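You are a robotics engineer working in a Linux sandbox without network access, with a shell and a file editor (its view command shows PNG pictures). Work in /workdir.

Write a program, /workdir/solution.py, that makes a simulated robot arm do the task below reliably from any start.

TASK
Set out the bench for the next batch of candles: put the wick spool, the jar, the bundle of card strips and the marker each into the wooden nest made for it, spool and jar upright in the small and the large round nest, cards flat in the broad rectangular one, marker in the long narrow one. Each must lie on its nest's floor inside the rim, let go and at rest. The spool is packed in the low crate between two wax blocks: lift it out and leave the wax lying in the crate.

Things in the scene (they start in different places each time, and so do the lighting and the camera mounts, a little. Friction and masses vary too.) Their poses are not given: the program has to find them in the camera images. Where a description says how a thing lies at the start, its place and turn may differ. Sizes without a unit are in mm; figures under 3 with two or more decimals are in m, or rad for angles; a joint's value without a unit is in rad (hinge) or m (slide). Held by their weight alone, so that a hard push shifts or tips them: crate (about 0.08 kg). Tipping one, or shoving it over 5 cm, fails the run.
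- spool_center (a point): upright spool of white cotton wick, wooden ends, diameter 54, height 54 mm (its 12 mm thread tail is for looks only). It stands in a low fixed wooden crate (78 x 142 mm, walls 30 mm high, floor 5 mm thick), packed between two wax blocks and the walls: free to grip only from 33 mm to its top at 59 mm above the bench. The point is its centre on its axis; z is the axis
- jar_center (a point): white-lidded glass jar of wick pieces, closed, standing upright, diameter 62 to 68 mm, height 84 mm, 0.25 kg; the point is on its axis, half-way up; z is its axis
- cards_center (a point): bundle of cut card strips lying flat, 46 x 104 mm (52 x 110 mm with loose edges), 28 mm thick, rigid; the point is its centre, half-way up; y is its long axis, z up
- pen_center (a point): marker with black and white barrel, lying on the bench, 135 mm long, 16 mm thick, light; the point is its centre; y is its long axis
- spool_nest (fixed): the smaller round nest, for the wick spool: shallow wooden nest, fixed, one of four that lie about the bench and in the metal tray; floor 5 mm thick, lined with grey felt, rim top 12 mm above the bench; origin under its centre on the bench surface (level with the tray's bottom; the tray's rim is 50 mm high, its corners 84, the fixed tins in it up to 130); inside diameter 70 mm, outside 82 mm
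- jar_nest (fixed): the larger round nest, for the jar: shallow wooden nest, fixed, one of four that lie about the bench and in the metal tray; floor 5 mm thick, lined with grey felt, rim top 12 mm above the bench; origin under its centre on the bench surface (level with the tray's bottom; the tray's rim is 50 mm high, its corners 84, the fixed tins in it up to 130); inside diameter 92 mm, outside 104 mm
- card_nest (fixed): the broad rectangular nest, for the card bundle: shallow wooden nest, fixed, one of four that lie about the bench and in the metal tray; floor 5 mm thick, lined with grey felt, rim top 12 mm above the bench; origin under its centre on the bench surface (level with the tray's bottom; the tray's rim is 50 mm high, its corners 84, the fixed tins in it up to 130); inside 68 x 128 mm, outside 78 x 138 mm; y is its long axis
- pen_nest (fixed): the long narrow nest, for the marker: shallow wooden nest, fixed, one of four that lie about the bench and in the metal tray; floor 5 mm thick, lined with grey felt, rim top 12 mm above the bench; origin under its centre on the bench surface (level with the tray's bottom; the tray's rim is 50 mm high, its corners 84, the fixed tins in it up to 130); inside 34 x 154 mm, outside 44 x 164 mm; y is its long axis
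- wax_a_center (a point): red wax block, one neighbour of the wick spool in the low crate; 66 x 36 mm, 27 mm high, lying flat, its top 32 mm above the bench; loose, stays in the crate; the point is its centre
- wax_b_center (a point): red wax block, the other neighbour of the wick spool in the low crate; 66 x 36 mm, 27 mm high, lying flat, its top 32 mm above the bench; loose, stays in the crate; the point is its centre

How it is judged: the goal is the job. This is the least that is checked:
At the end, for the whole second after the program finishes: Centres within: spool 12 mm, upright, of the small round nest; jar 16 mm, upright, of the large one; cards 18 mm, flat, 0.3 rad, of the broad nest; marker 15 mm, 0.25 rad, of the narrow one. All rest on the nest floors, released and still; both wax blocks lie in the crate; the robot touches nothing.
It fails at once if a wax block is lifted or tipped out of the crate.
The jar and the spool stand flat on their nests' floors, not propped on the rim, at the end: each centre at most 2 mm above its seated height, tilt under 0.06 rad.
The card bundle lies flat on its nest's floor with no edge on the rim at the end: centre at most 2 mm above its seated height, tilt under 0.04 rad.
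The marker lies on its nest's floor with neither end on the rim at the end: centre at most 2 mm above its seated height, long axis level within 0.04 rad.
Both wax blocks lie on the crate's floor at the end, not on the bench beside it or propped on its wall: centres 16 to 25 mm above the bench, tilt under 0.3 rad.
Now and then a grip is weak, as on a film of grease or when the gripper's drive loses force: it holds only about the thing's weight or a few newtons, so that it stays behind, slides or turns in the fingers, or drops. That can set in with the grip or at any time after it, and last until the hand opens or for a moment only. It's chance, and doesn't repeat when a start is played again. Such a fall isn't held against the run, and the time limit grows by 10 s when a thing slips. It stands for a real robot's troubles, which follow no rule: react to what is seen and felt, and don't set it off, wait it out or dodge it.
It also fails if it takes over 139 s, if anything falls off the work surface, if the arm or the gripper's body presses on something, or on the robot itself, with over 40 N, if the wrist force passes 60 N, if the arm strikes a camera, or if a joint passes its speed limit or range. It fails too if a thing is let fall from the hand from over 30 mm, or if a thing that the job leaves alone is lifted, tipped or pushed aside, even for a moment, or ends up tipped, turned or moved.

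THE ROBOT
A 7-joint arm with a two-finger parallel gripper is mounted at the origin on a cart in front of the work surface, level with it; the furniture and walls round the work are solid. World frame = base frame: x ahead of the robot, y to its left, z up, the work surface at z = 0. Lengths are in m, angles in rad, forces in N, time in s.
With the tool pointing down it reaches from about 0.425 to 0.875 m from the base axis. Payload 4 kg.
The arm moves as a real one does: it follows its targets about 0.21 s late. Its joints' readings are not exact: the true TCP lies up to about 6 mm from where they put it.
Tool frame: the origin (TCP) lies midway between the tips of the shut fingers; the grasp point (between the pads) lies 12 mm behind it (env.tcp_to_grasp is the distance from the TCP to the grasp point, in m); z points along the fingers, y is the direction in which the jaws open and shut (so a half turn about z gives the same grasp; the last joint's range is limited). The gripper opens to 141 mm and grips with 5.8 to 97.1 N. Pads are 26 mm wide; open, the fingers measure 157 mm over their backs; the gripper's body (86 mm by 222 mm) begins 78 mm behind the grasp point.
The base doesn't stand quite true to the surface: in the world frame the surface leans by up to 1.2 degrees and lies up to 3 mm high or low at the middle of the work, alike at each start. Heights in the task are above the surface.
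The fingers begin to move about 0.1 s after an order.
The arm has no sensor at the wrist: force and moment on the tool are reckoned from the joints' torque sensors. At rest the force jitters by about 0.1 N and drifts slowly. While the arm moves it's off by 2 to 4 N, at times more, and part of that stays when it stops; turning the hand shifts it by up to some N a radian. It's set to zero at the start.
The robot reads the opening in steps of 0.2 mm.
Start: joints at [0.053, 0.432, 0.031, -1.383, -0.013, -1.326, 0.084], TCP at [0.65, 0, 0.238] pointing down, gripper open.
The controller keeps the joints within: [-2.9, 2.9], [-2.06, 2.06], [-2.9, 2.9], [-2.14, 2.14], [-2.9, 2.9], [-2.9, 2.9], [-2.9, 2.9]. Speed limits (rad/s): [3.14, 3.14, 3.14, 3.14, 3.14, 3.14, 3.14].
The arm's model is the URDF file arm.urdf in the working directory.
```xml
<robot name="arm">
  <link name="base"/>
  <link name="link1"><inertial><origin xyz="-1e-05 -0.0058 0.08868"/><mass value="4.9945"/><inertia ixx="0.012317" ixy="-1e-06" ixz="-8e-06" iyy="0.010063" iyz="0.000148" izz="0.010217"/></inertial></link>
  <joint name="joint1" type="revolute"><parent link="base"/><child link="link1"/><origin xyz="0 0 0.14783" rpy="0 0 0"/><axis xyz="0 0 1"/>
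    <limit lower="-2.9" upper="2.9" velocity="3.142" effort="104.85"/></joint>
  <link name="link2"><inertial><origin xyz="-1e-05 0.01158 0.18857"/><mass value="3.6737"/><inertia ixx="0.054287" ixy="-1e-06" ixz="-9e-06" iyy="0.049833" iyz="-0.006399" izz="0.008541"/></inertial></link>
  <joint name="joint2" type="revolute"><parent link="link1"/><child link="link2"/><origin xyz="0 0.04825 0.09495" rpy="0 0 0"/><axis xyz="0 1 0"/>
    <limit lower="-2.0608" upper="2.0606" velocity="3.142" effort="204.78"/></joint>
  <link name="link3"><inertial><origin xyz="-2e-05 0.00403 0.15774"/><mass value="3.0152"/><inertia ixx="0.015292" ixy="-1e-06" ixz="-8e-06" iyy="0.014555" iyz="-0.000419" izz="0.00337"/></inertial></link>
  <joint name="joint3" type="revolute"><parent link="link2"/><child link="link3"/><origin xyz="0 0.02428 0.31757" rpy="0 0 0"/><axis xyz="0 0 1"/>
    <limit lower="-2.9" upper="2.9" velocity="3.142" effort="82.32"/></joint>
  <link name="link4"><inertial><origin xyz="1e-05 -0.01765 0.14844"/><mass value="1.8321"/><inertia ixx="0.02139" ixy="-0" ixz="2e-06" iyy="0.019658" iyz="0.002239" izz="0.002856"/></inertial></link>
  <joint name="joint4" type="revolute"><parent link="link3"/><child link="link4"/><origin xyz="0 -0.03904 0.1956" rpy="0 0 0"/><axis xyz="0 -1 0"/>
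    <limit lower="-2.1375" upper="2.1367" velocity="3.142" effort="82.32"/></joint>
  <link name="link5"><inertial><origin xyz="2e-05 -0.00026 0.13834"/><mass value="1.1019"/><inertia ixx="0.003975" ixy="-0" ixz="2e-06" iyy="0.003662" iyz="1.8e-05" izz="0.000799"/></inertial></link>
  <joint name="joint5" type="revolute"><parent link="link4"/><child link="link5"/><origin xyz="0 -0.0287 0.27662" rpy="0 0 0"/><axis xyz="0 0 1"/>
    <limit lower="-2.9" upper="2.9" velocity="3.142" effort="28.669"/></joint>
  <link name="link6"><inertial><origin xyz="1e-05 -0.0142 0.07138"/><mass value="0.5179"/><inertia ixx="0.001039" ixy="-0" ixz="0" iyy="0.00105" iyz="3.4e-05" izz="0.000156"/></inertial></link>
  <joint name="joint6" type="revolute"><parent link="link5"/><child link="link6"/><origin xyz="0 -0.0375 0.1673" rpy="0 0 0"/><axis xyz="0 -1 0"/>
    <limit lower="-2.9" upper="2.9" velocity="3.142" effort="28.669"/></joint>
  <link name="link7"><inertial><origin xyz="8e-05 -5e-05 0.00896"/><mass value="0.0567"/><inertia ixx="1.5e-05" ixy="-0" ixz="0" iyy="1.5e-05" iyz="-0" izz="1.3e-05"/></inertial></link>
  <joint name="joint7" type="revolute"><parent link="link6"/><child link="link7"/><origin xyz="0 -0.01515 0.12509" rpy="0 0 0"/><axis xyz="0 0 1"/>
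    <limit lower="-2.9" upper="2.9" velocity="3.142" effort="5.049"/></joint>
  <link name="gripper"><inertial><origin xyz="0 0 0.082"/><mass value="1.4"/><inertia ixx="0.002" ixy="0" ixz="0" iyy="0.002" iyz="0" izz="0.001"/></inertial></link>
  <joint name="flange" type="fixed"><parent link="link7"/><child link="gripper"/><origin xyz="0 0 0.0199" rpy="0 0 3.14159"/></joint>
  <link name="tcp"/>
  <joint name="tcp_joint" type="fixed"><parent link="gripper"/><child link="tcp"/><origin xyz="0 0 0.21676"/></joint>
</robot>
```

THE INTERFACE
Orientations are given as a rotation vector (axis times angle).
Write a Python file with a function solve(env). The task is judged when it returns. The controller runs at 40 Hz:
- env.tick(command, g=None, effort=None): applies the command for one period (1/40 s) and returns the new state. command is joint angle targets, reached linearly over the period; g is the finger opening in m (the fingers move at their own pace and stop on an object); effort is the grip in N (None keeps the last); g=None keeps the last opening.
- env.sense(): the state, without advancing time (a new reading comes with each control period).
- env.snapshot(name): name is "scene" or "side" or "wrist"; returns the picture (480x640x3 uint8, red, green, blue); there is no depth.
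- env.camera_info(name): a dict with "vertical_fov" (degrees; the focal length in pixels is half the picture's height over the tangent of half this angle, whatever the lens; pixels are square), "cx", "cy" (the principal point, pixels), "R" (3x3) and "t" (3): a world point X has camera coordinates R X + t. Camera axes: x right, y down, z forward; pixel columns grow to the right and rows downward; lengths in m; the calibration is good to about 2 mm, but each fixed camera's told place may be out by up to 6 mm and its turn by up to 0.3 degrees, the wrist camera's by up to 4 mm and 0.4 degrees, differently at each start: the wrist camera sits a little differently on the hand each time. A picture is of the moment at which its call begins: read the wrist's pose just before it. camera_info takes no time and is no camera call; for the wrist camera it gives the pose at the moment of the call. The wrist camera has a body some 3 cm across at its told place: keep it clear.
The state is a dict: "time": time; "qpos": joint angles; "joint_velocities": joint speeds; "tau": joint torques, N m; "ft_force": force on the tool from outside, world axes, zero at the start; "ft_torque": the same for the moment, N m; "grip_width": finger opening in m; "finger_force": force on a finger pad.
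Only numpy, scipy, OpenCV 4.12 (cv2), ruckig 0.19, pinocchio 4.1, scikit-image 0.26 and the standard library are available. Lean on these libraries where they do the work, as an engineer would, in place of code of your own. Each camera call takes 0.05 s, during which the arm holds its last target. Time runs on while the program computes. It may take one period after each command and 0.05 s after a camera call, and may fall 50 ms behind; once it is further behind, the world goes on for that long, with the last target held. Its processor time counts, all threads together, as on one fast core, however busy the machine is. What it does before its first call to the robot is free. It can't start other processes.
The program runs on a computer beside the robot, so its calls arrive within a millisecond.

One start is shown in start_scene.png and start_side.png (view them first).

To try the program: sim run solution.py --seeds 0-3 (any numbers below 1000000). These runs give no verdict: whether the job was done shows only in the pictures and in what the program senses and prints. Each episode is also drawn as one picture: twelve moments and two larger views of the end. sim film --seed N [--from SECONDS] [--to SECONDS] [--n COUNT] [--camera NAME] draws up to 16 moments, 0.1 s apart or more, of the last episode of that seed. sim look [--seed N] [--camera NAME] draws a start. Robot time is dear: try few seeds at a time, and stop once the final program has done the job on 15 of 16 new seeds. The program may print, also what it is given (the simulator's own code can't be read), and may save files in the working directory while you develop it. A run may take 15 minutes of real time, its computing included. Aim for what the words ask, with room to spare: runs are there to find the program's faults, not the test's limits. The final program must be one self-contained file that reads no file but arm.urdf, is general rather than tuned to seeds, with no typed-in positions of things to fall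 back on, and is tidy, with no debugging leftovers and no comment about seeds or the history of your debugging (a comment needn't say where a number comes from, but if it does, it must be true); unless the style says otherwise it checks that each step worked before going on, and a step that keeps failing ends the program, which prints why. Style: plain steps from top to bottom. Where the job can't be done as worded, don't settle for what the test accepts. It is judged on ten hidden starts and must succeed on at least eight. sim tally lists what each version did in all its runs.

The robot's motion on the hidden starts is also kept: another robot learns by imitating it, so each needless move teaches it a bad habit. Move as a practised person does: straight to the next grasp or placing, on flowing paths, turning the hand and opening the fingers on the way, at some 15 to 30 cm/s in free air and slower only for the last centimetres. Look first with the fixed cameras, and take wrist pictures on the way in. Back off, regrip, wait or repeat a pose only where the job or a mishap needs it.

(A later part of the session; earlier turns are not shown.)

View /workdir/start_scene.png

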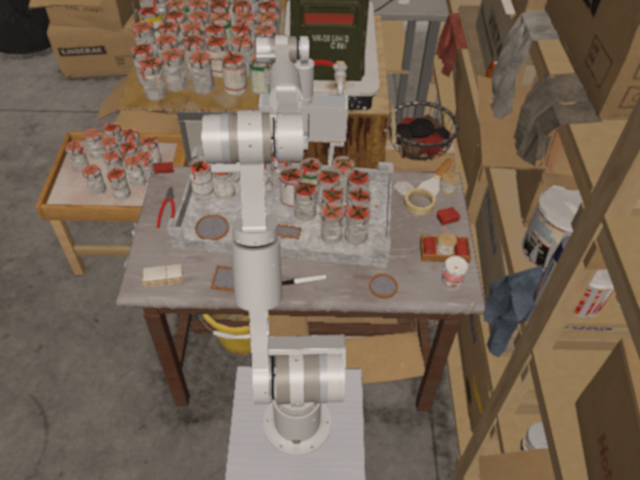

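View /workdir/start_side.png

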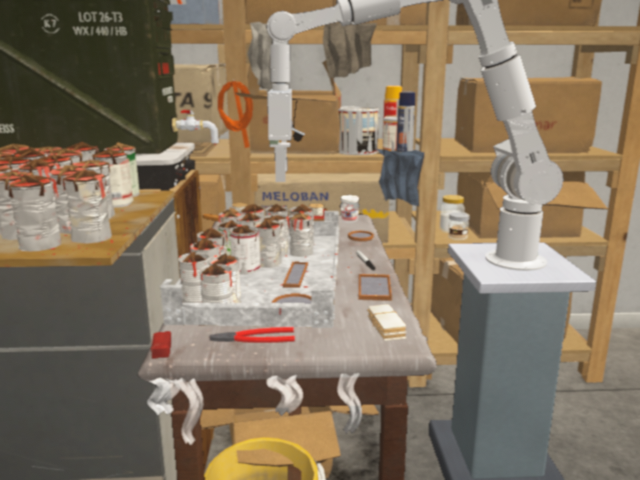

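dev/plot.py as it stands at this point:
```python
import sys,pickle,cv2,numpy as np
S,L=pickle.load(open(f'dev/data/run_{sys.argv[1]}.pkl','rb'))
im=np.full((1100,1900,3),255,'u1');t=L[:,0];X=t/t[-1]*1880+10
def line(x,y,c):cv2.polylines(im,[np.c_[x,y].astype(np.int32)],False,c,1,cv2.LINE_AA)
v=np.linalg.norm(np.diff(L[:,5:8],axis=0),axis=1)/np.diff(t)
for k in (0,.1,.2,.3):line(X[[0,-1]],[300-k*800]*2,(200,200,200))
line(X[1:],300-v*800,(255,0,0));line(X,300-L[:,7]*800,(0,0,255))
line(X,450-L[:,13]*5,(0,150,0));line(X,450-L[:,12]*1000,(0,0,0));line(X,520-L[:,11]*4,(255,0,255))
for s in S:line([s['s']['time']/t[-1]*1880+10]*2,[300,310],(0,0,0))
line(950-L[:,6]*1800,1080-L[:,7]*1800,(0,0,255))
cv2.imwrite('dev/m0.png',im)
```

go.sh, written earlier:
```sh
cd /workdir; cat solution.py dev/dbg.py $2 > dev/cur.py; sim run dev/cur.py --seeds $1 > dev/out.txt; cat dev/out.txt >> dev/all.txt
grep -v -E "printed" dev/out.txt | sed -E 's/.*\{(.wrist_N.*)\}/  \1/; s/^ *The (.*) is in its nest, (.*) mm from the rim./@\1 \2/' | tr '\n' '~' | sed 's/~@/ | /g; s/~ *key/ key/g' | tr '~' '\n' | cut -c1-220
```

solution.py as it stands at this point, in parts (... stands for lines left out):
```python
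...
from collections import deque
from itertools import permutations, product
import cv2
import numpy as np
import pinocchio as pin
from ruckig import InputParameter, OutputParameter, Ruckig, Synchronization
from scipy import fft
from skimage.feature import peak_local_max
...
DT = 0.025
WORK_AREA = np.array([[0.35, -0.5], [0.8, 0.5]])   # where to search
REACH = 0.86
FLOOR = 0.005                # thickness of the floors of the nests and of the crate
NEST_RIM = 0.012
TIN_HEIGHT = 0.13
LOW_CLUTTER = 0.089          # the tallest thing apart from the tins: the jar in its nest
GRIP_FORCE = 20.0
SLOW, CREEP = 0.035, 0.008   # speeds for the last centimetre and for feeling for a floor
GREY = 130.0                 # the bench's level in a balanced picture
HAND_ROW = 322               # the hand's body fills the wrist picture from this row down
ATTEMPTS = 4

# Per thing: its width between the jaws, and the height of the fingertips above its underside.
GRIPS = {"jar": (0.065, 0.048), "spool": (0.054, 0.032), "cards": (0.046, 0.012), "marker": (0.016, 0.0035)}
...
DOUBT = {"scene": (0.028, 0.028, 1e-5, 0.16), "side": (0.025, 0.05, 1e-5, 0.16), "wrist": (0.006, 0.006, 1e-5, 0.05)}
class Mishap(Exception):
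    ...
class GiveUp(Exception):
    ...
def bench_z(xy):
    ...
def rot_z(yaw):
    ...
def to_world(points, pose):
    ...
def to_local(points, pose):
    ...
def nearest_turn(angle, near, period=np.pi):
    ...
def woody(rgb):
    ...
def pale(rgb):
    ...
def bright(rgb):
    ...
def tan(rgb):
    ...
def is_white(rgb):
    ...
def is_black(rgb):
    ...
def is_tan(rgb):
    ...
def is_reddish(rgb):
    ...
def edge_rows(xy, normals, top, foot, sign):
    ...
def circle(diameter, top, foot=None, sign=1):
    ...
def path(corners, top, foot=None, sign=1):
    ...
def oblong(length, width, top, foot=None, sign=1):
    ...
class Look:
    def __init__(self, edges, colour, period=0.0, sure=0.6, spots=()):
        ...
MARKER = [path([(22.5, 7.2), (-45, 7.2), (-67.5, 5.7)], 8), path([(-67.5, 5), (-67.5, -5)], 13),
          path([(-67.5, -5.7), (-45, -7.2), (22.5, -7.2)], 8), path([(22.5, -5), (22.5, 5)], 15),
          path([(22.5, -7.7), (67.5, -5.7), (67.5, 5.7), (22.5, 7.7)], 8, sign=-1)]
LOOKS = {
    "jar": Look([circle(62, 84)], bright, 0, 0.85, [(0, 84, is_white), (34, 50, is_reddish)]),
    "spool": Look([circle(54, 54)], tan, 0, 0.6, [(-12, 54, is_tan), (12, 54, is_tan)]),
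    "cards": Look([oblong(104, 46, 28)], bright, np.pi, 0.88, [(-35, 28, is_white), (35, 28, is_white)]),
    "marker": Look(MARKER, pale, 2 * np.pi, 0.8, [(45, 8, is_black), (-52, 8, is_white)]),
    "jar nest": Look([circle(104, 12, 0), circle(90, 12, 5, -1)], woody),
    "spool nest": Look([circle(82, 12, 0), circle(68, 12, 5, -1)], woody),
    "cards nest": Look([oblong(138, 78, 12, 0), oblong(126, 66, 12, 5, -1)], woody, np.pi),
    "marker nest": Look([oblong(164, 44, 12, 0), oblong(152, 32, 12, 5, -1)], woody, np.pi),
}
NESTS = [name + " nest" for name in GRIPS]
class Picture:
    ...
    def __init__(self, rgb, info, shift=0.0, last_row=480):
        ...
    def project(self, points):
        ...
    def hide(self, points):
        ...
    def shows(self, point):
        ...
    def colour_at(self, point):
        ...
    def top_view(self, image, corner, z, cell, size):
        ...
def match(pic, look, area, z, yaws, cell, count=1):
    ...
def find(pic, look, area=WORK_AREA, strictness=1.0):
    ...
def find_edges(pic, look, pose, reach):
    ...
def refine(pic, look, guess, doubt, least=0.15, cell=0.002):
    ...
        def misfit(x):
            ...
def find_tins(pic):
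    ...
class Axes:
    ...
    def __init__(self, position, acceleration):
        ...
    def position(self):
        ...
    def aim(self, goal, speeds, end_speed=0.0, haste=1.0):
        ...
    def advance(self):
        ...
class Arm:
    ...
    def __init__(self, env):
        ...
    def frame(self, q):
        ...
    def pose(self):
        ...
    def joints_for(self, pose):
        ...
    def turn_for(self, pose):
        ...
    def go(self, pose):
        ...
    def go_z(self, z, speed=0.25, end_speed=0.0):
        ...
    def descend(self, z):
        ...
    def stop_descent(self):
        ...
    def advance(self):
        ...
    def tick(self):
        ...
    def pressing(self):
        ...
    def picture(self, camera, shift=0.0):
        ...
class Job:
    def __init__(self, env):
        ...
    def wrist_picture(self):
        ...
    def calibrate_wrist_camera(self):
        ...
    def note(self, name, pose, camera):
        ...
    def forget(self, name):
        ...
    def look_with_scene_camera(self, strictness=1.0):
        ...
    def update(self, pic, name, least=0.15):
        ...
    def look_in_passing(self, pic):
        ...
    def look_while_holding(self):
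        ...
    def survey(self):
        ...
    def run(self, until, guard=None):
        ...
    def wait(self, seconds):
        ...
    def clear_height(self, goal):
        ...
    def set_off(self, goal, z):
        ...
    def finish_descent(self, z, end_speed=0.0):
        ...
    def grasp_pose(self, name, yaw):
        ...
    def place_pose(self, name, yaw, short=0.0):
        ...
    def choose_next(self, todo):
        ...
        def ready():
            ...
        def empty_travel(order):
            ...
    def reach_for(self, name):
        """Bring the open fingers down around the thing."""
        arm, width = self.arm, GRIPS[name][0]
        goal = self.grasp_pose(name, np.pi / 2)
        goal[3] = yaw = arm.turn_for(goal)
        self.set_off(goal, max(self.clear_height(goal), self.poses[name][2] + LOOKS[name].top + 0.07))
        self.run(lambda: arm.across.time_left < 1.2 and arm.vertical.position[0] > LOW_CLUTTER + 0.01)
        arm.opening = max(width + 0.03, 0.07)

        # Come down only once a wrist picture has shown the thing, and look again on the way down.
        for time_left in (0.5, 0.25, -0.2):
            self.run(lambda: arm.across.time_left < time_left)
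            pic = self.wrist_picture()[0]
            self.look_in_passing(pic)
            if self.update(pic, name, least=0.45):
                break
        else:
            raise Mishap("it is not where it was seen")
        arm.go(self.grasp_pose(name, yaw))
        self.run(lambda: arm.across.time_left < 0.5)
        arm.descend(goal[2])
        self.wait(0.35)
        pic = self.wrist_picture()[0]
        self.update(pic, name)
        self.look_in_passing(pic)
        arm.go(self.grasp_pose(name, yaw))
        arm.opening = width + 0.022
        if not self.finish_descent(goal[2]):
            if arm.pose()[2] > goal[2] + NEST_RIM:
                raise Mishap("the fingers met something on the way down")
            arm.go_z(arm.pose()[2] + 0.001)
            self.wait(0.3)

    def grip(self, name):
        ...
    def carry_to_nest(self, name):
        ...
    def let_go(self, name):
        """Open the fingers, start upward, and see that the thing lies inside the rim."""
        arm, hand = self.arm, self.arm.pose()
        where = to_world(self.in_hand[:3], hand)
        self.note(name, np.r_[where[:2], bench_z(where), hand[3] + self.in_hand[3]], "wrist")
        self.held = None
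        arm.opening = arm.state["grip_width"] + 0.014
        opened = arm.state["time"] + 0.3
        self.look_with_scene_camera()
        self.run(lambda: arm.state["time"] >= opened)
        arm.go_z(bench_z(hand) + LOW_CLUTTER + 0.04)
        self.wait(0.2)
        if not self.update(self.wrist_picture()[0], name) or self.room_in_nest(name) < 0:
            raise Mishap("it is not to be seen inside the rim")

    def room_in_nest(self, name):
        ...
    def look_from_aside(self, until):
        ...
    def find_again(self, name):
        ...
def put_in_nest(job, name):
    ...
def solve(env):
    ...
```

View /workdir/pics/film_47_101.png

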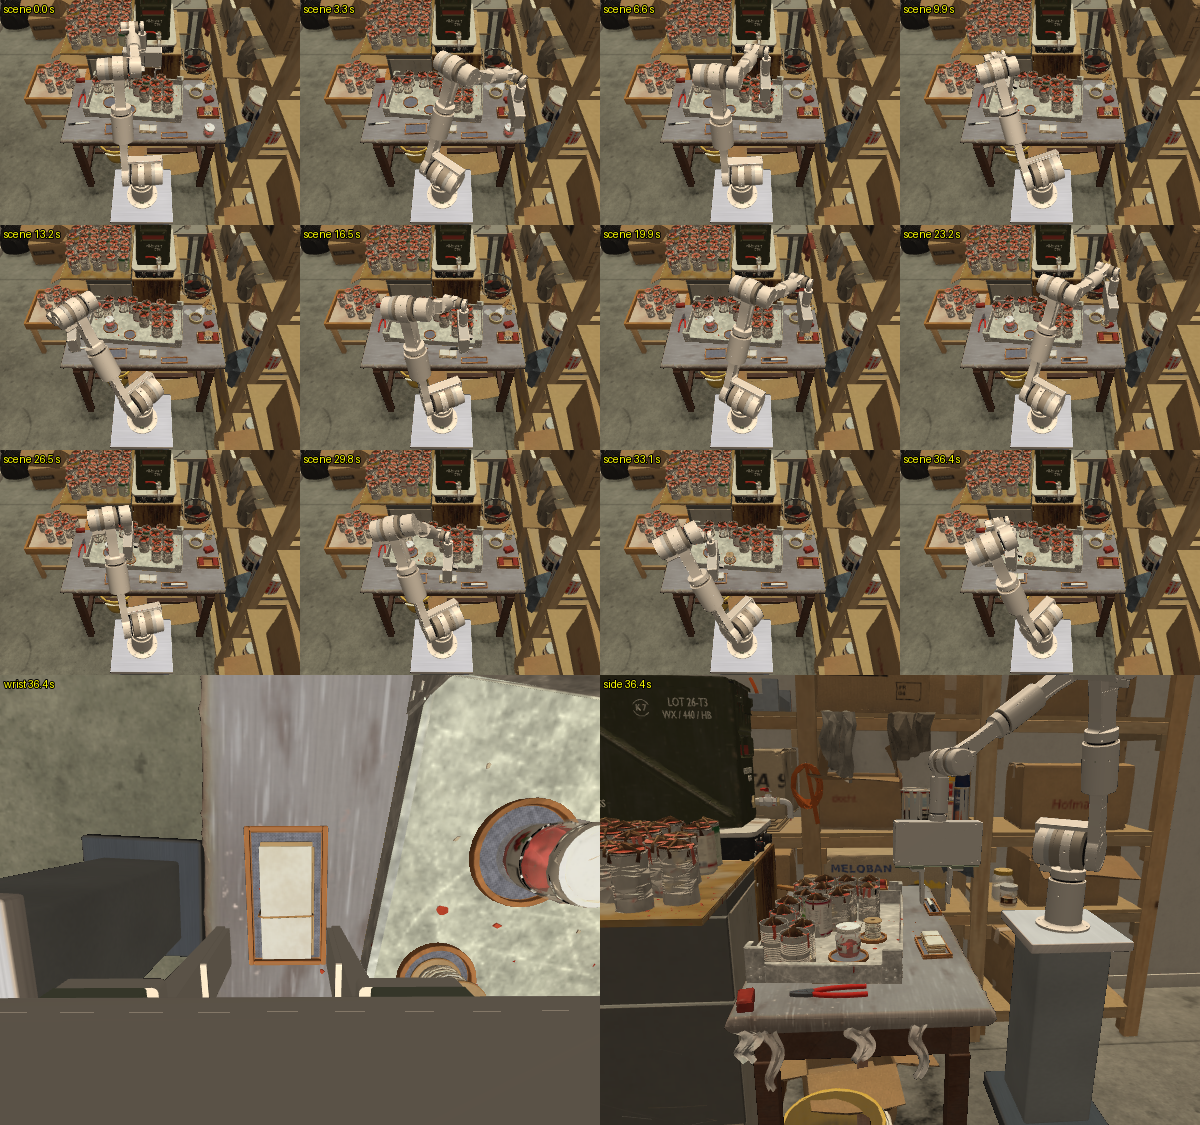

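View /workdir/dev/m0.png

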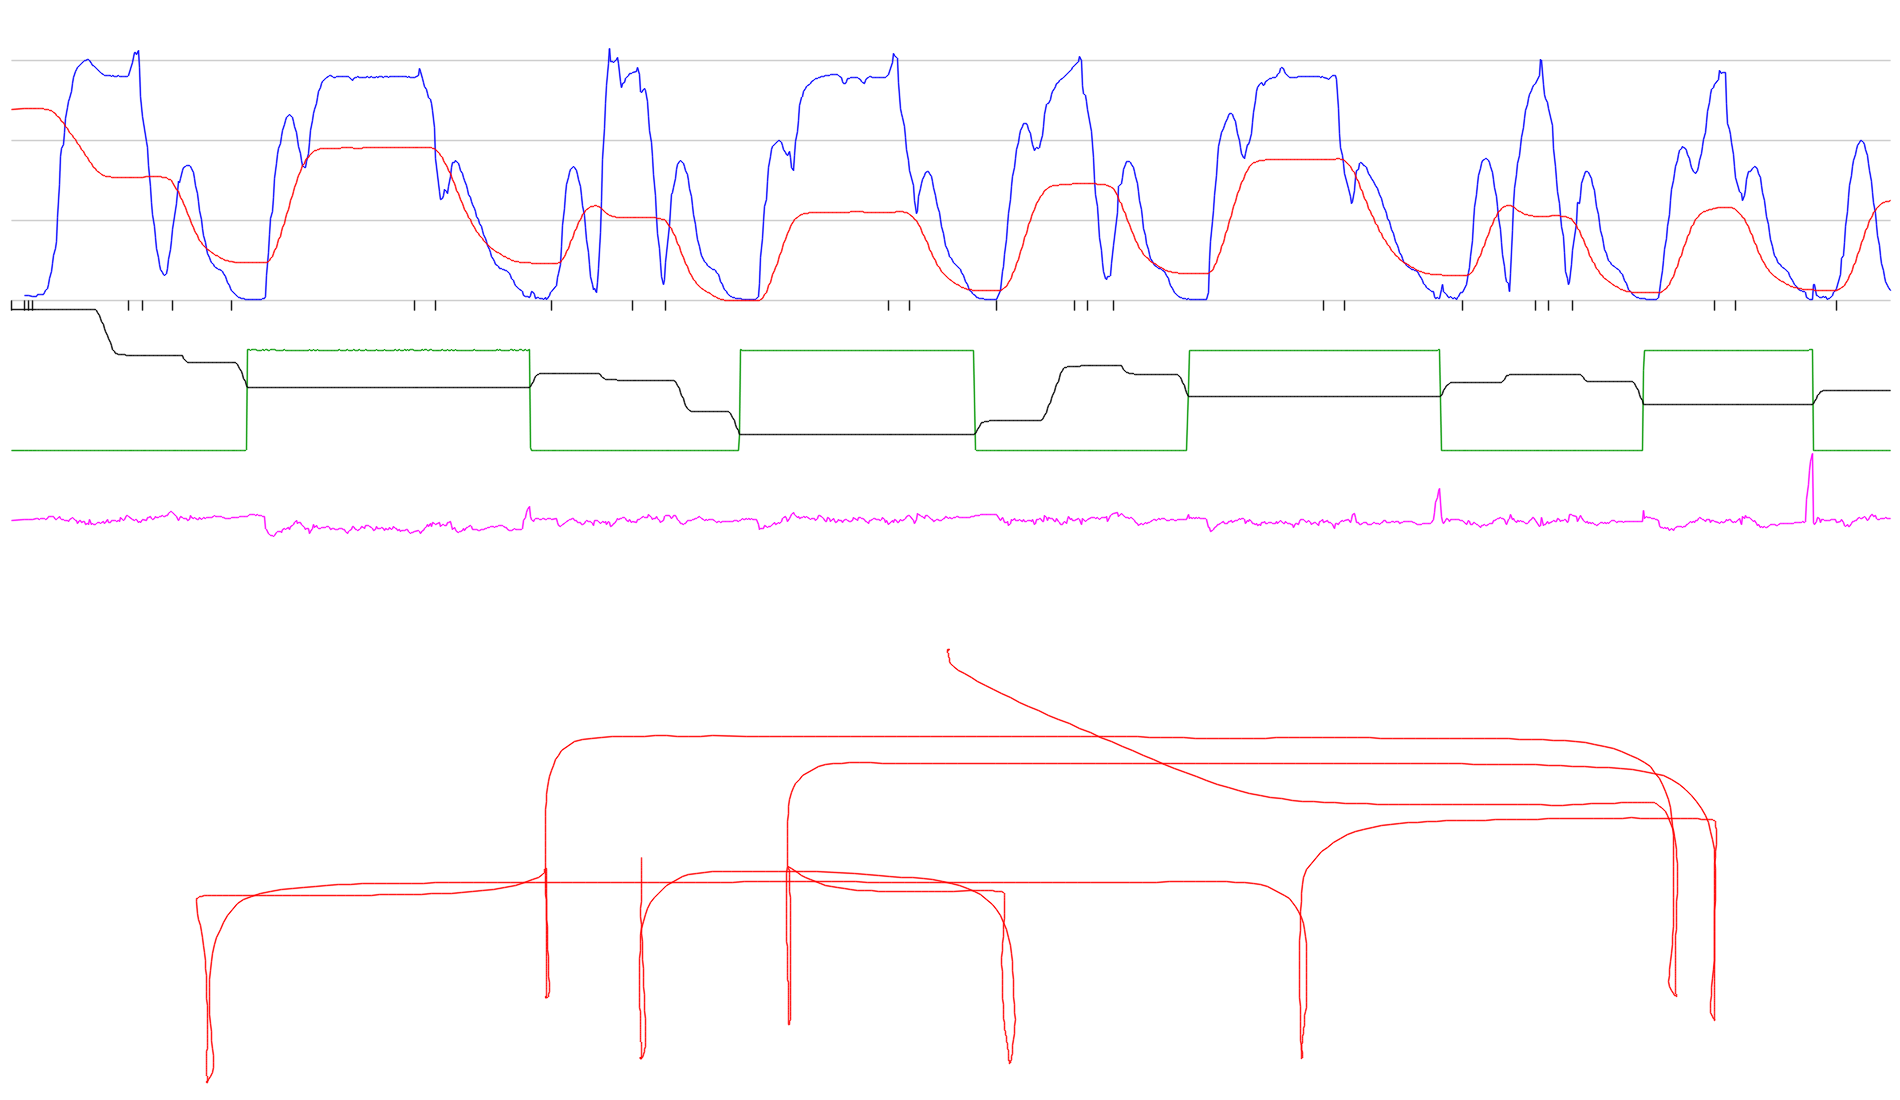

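```bash
cd /workdir; python - <<'E'
s=open('solution.py').read()
def R(a,b):
    global s
    assert s.count(a)==1,a
    s=s.replace(a,b)
def between(a,b,new):
    global s
    i=s.index(a);j=s.index(b,i);s=s[:i]+new+s[j:]
R("GRIP_FORCE = 20.0\n","HOVER = 0.13                 # least height of the empty hand between things, for a good view\nGRIP_FORCE = 20.0\n")
R("arm.go_z(bench_z(hand) + LOW_CLUTTER + 0.04)","arm.go_z(HOVER)")
between("        self.set_off(goal, max(self.clear_height(goal), self.poses","        arm.opening = width + 0.022\n        if not self.finish",'''        self.set_off(goal, max(HOVER, self.clear_height(goal), self.poses[name][2] + LOOKS[name].top + 0.07))
        self.run(lambda: arm.across.time_left < 1.3 and arm.vertical.position[0] > LOW_CLUTTER + 0.01)
        arm.opening = max(width + 0.03, 0.07)

        def sight(least):
            pic = self.wrist_picture()[0]
            self.look_in_passing(pic)
            seen = self.update(pic, name, least)
            arm.go(self.grasp_pose(name, yaw))
            return seen

        # Two wrist pictures should show it on the way in; at least one must, well above it.
        self.run(lambda: arm.across.time_left < 0.75)
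        seen_early = sight(0.6)
        self.run(lambda: arm.across.time_left < 0.5)
        arm.descend(goal[2])
        self.wait(0.3)
        if not sight(0.4) and not seen_early:
            raise Mishap("it is not where it was seen")
        if not seen_early:
            self.wait(0.25)
            sight(0.4)
''')
open('solution.py','w').write(s)
E
bash dev/go.sh 101-104; python dev/plot.py 4390663
```

View /workdir/dev/m0.png

```text
seed 101: ran (34.49 s, 0.17 s of it while the program computed)
  'wrist_N': 11.89, 'joint_speed': 0.49 key 4390663 | jar 15 | marker 9 | spool 8 | cards 12
seed 102: ran (32.89 s, 0.17 s of it while the program computed)
  'wrist_N': 10.45, 'joint_speed': 0.56 key 4378664 | jar 15
    The cards has slid by 5 mm in the fingers. | cards 11 | spool 9 | marker 9
seed 103: ran (33.07 s, 0.23 s of it while the program computed)
  'wrist_N': 12.69, 'joint_speed': 0.51 key 4366490 | spool 8 | jar 15 | marker 10 | cards 11
seed 104: ran (32.51 s, 0.18 s of it while the program computed)
  'wrist_N': 12.89, 'joint_speed': 0.53 key 4447242 | jar 15 | spool 8 | marker 9 | cards 11
seed 101 drawn, picture: /workdir/pics/film_51_101.png
seed 102 drawn, picture: /workdir/pics/film_51_102.png
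seed 103 drawn, picture: /workdir/pics/film_51_103.png
seed 104 drawn, picture: /workdir/pics/film_51_104.png
4 run
```

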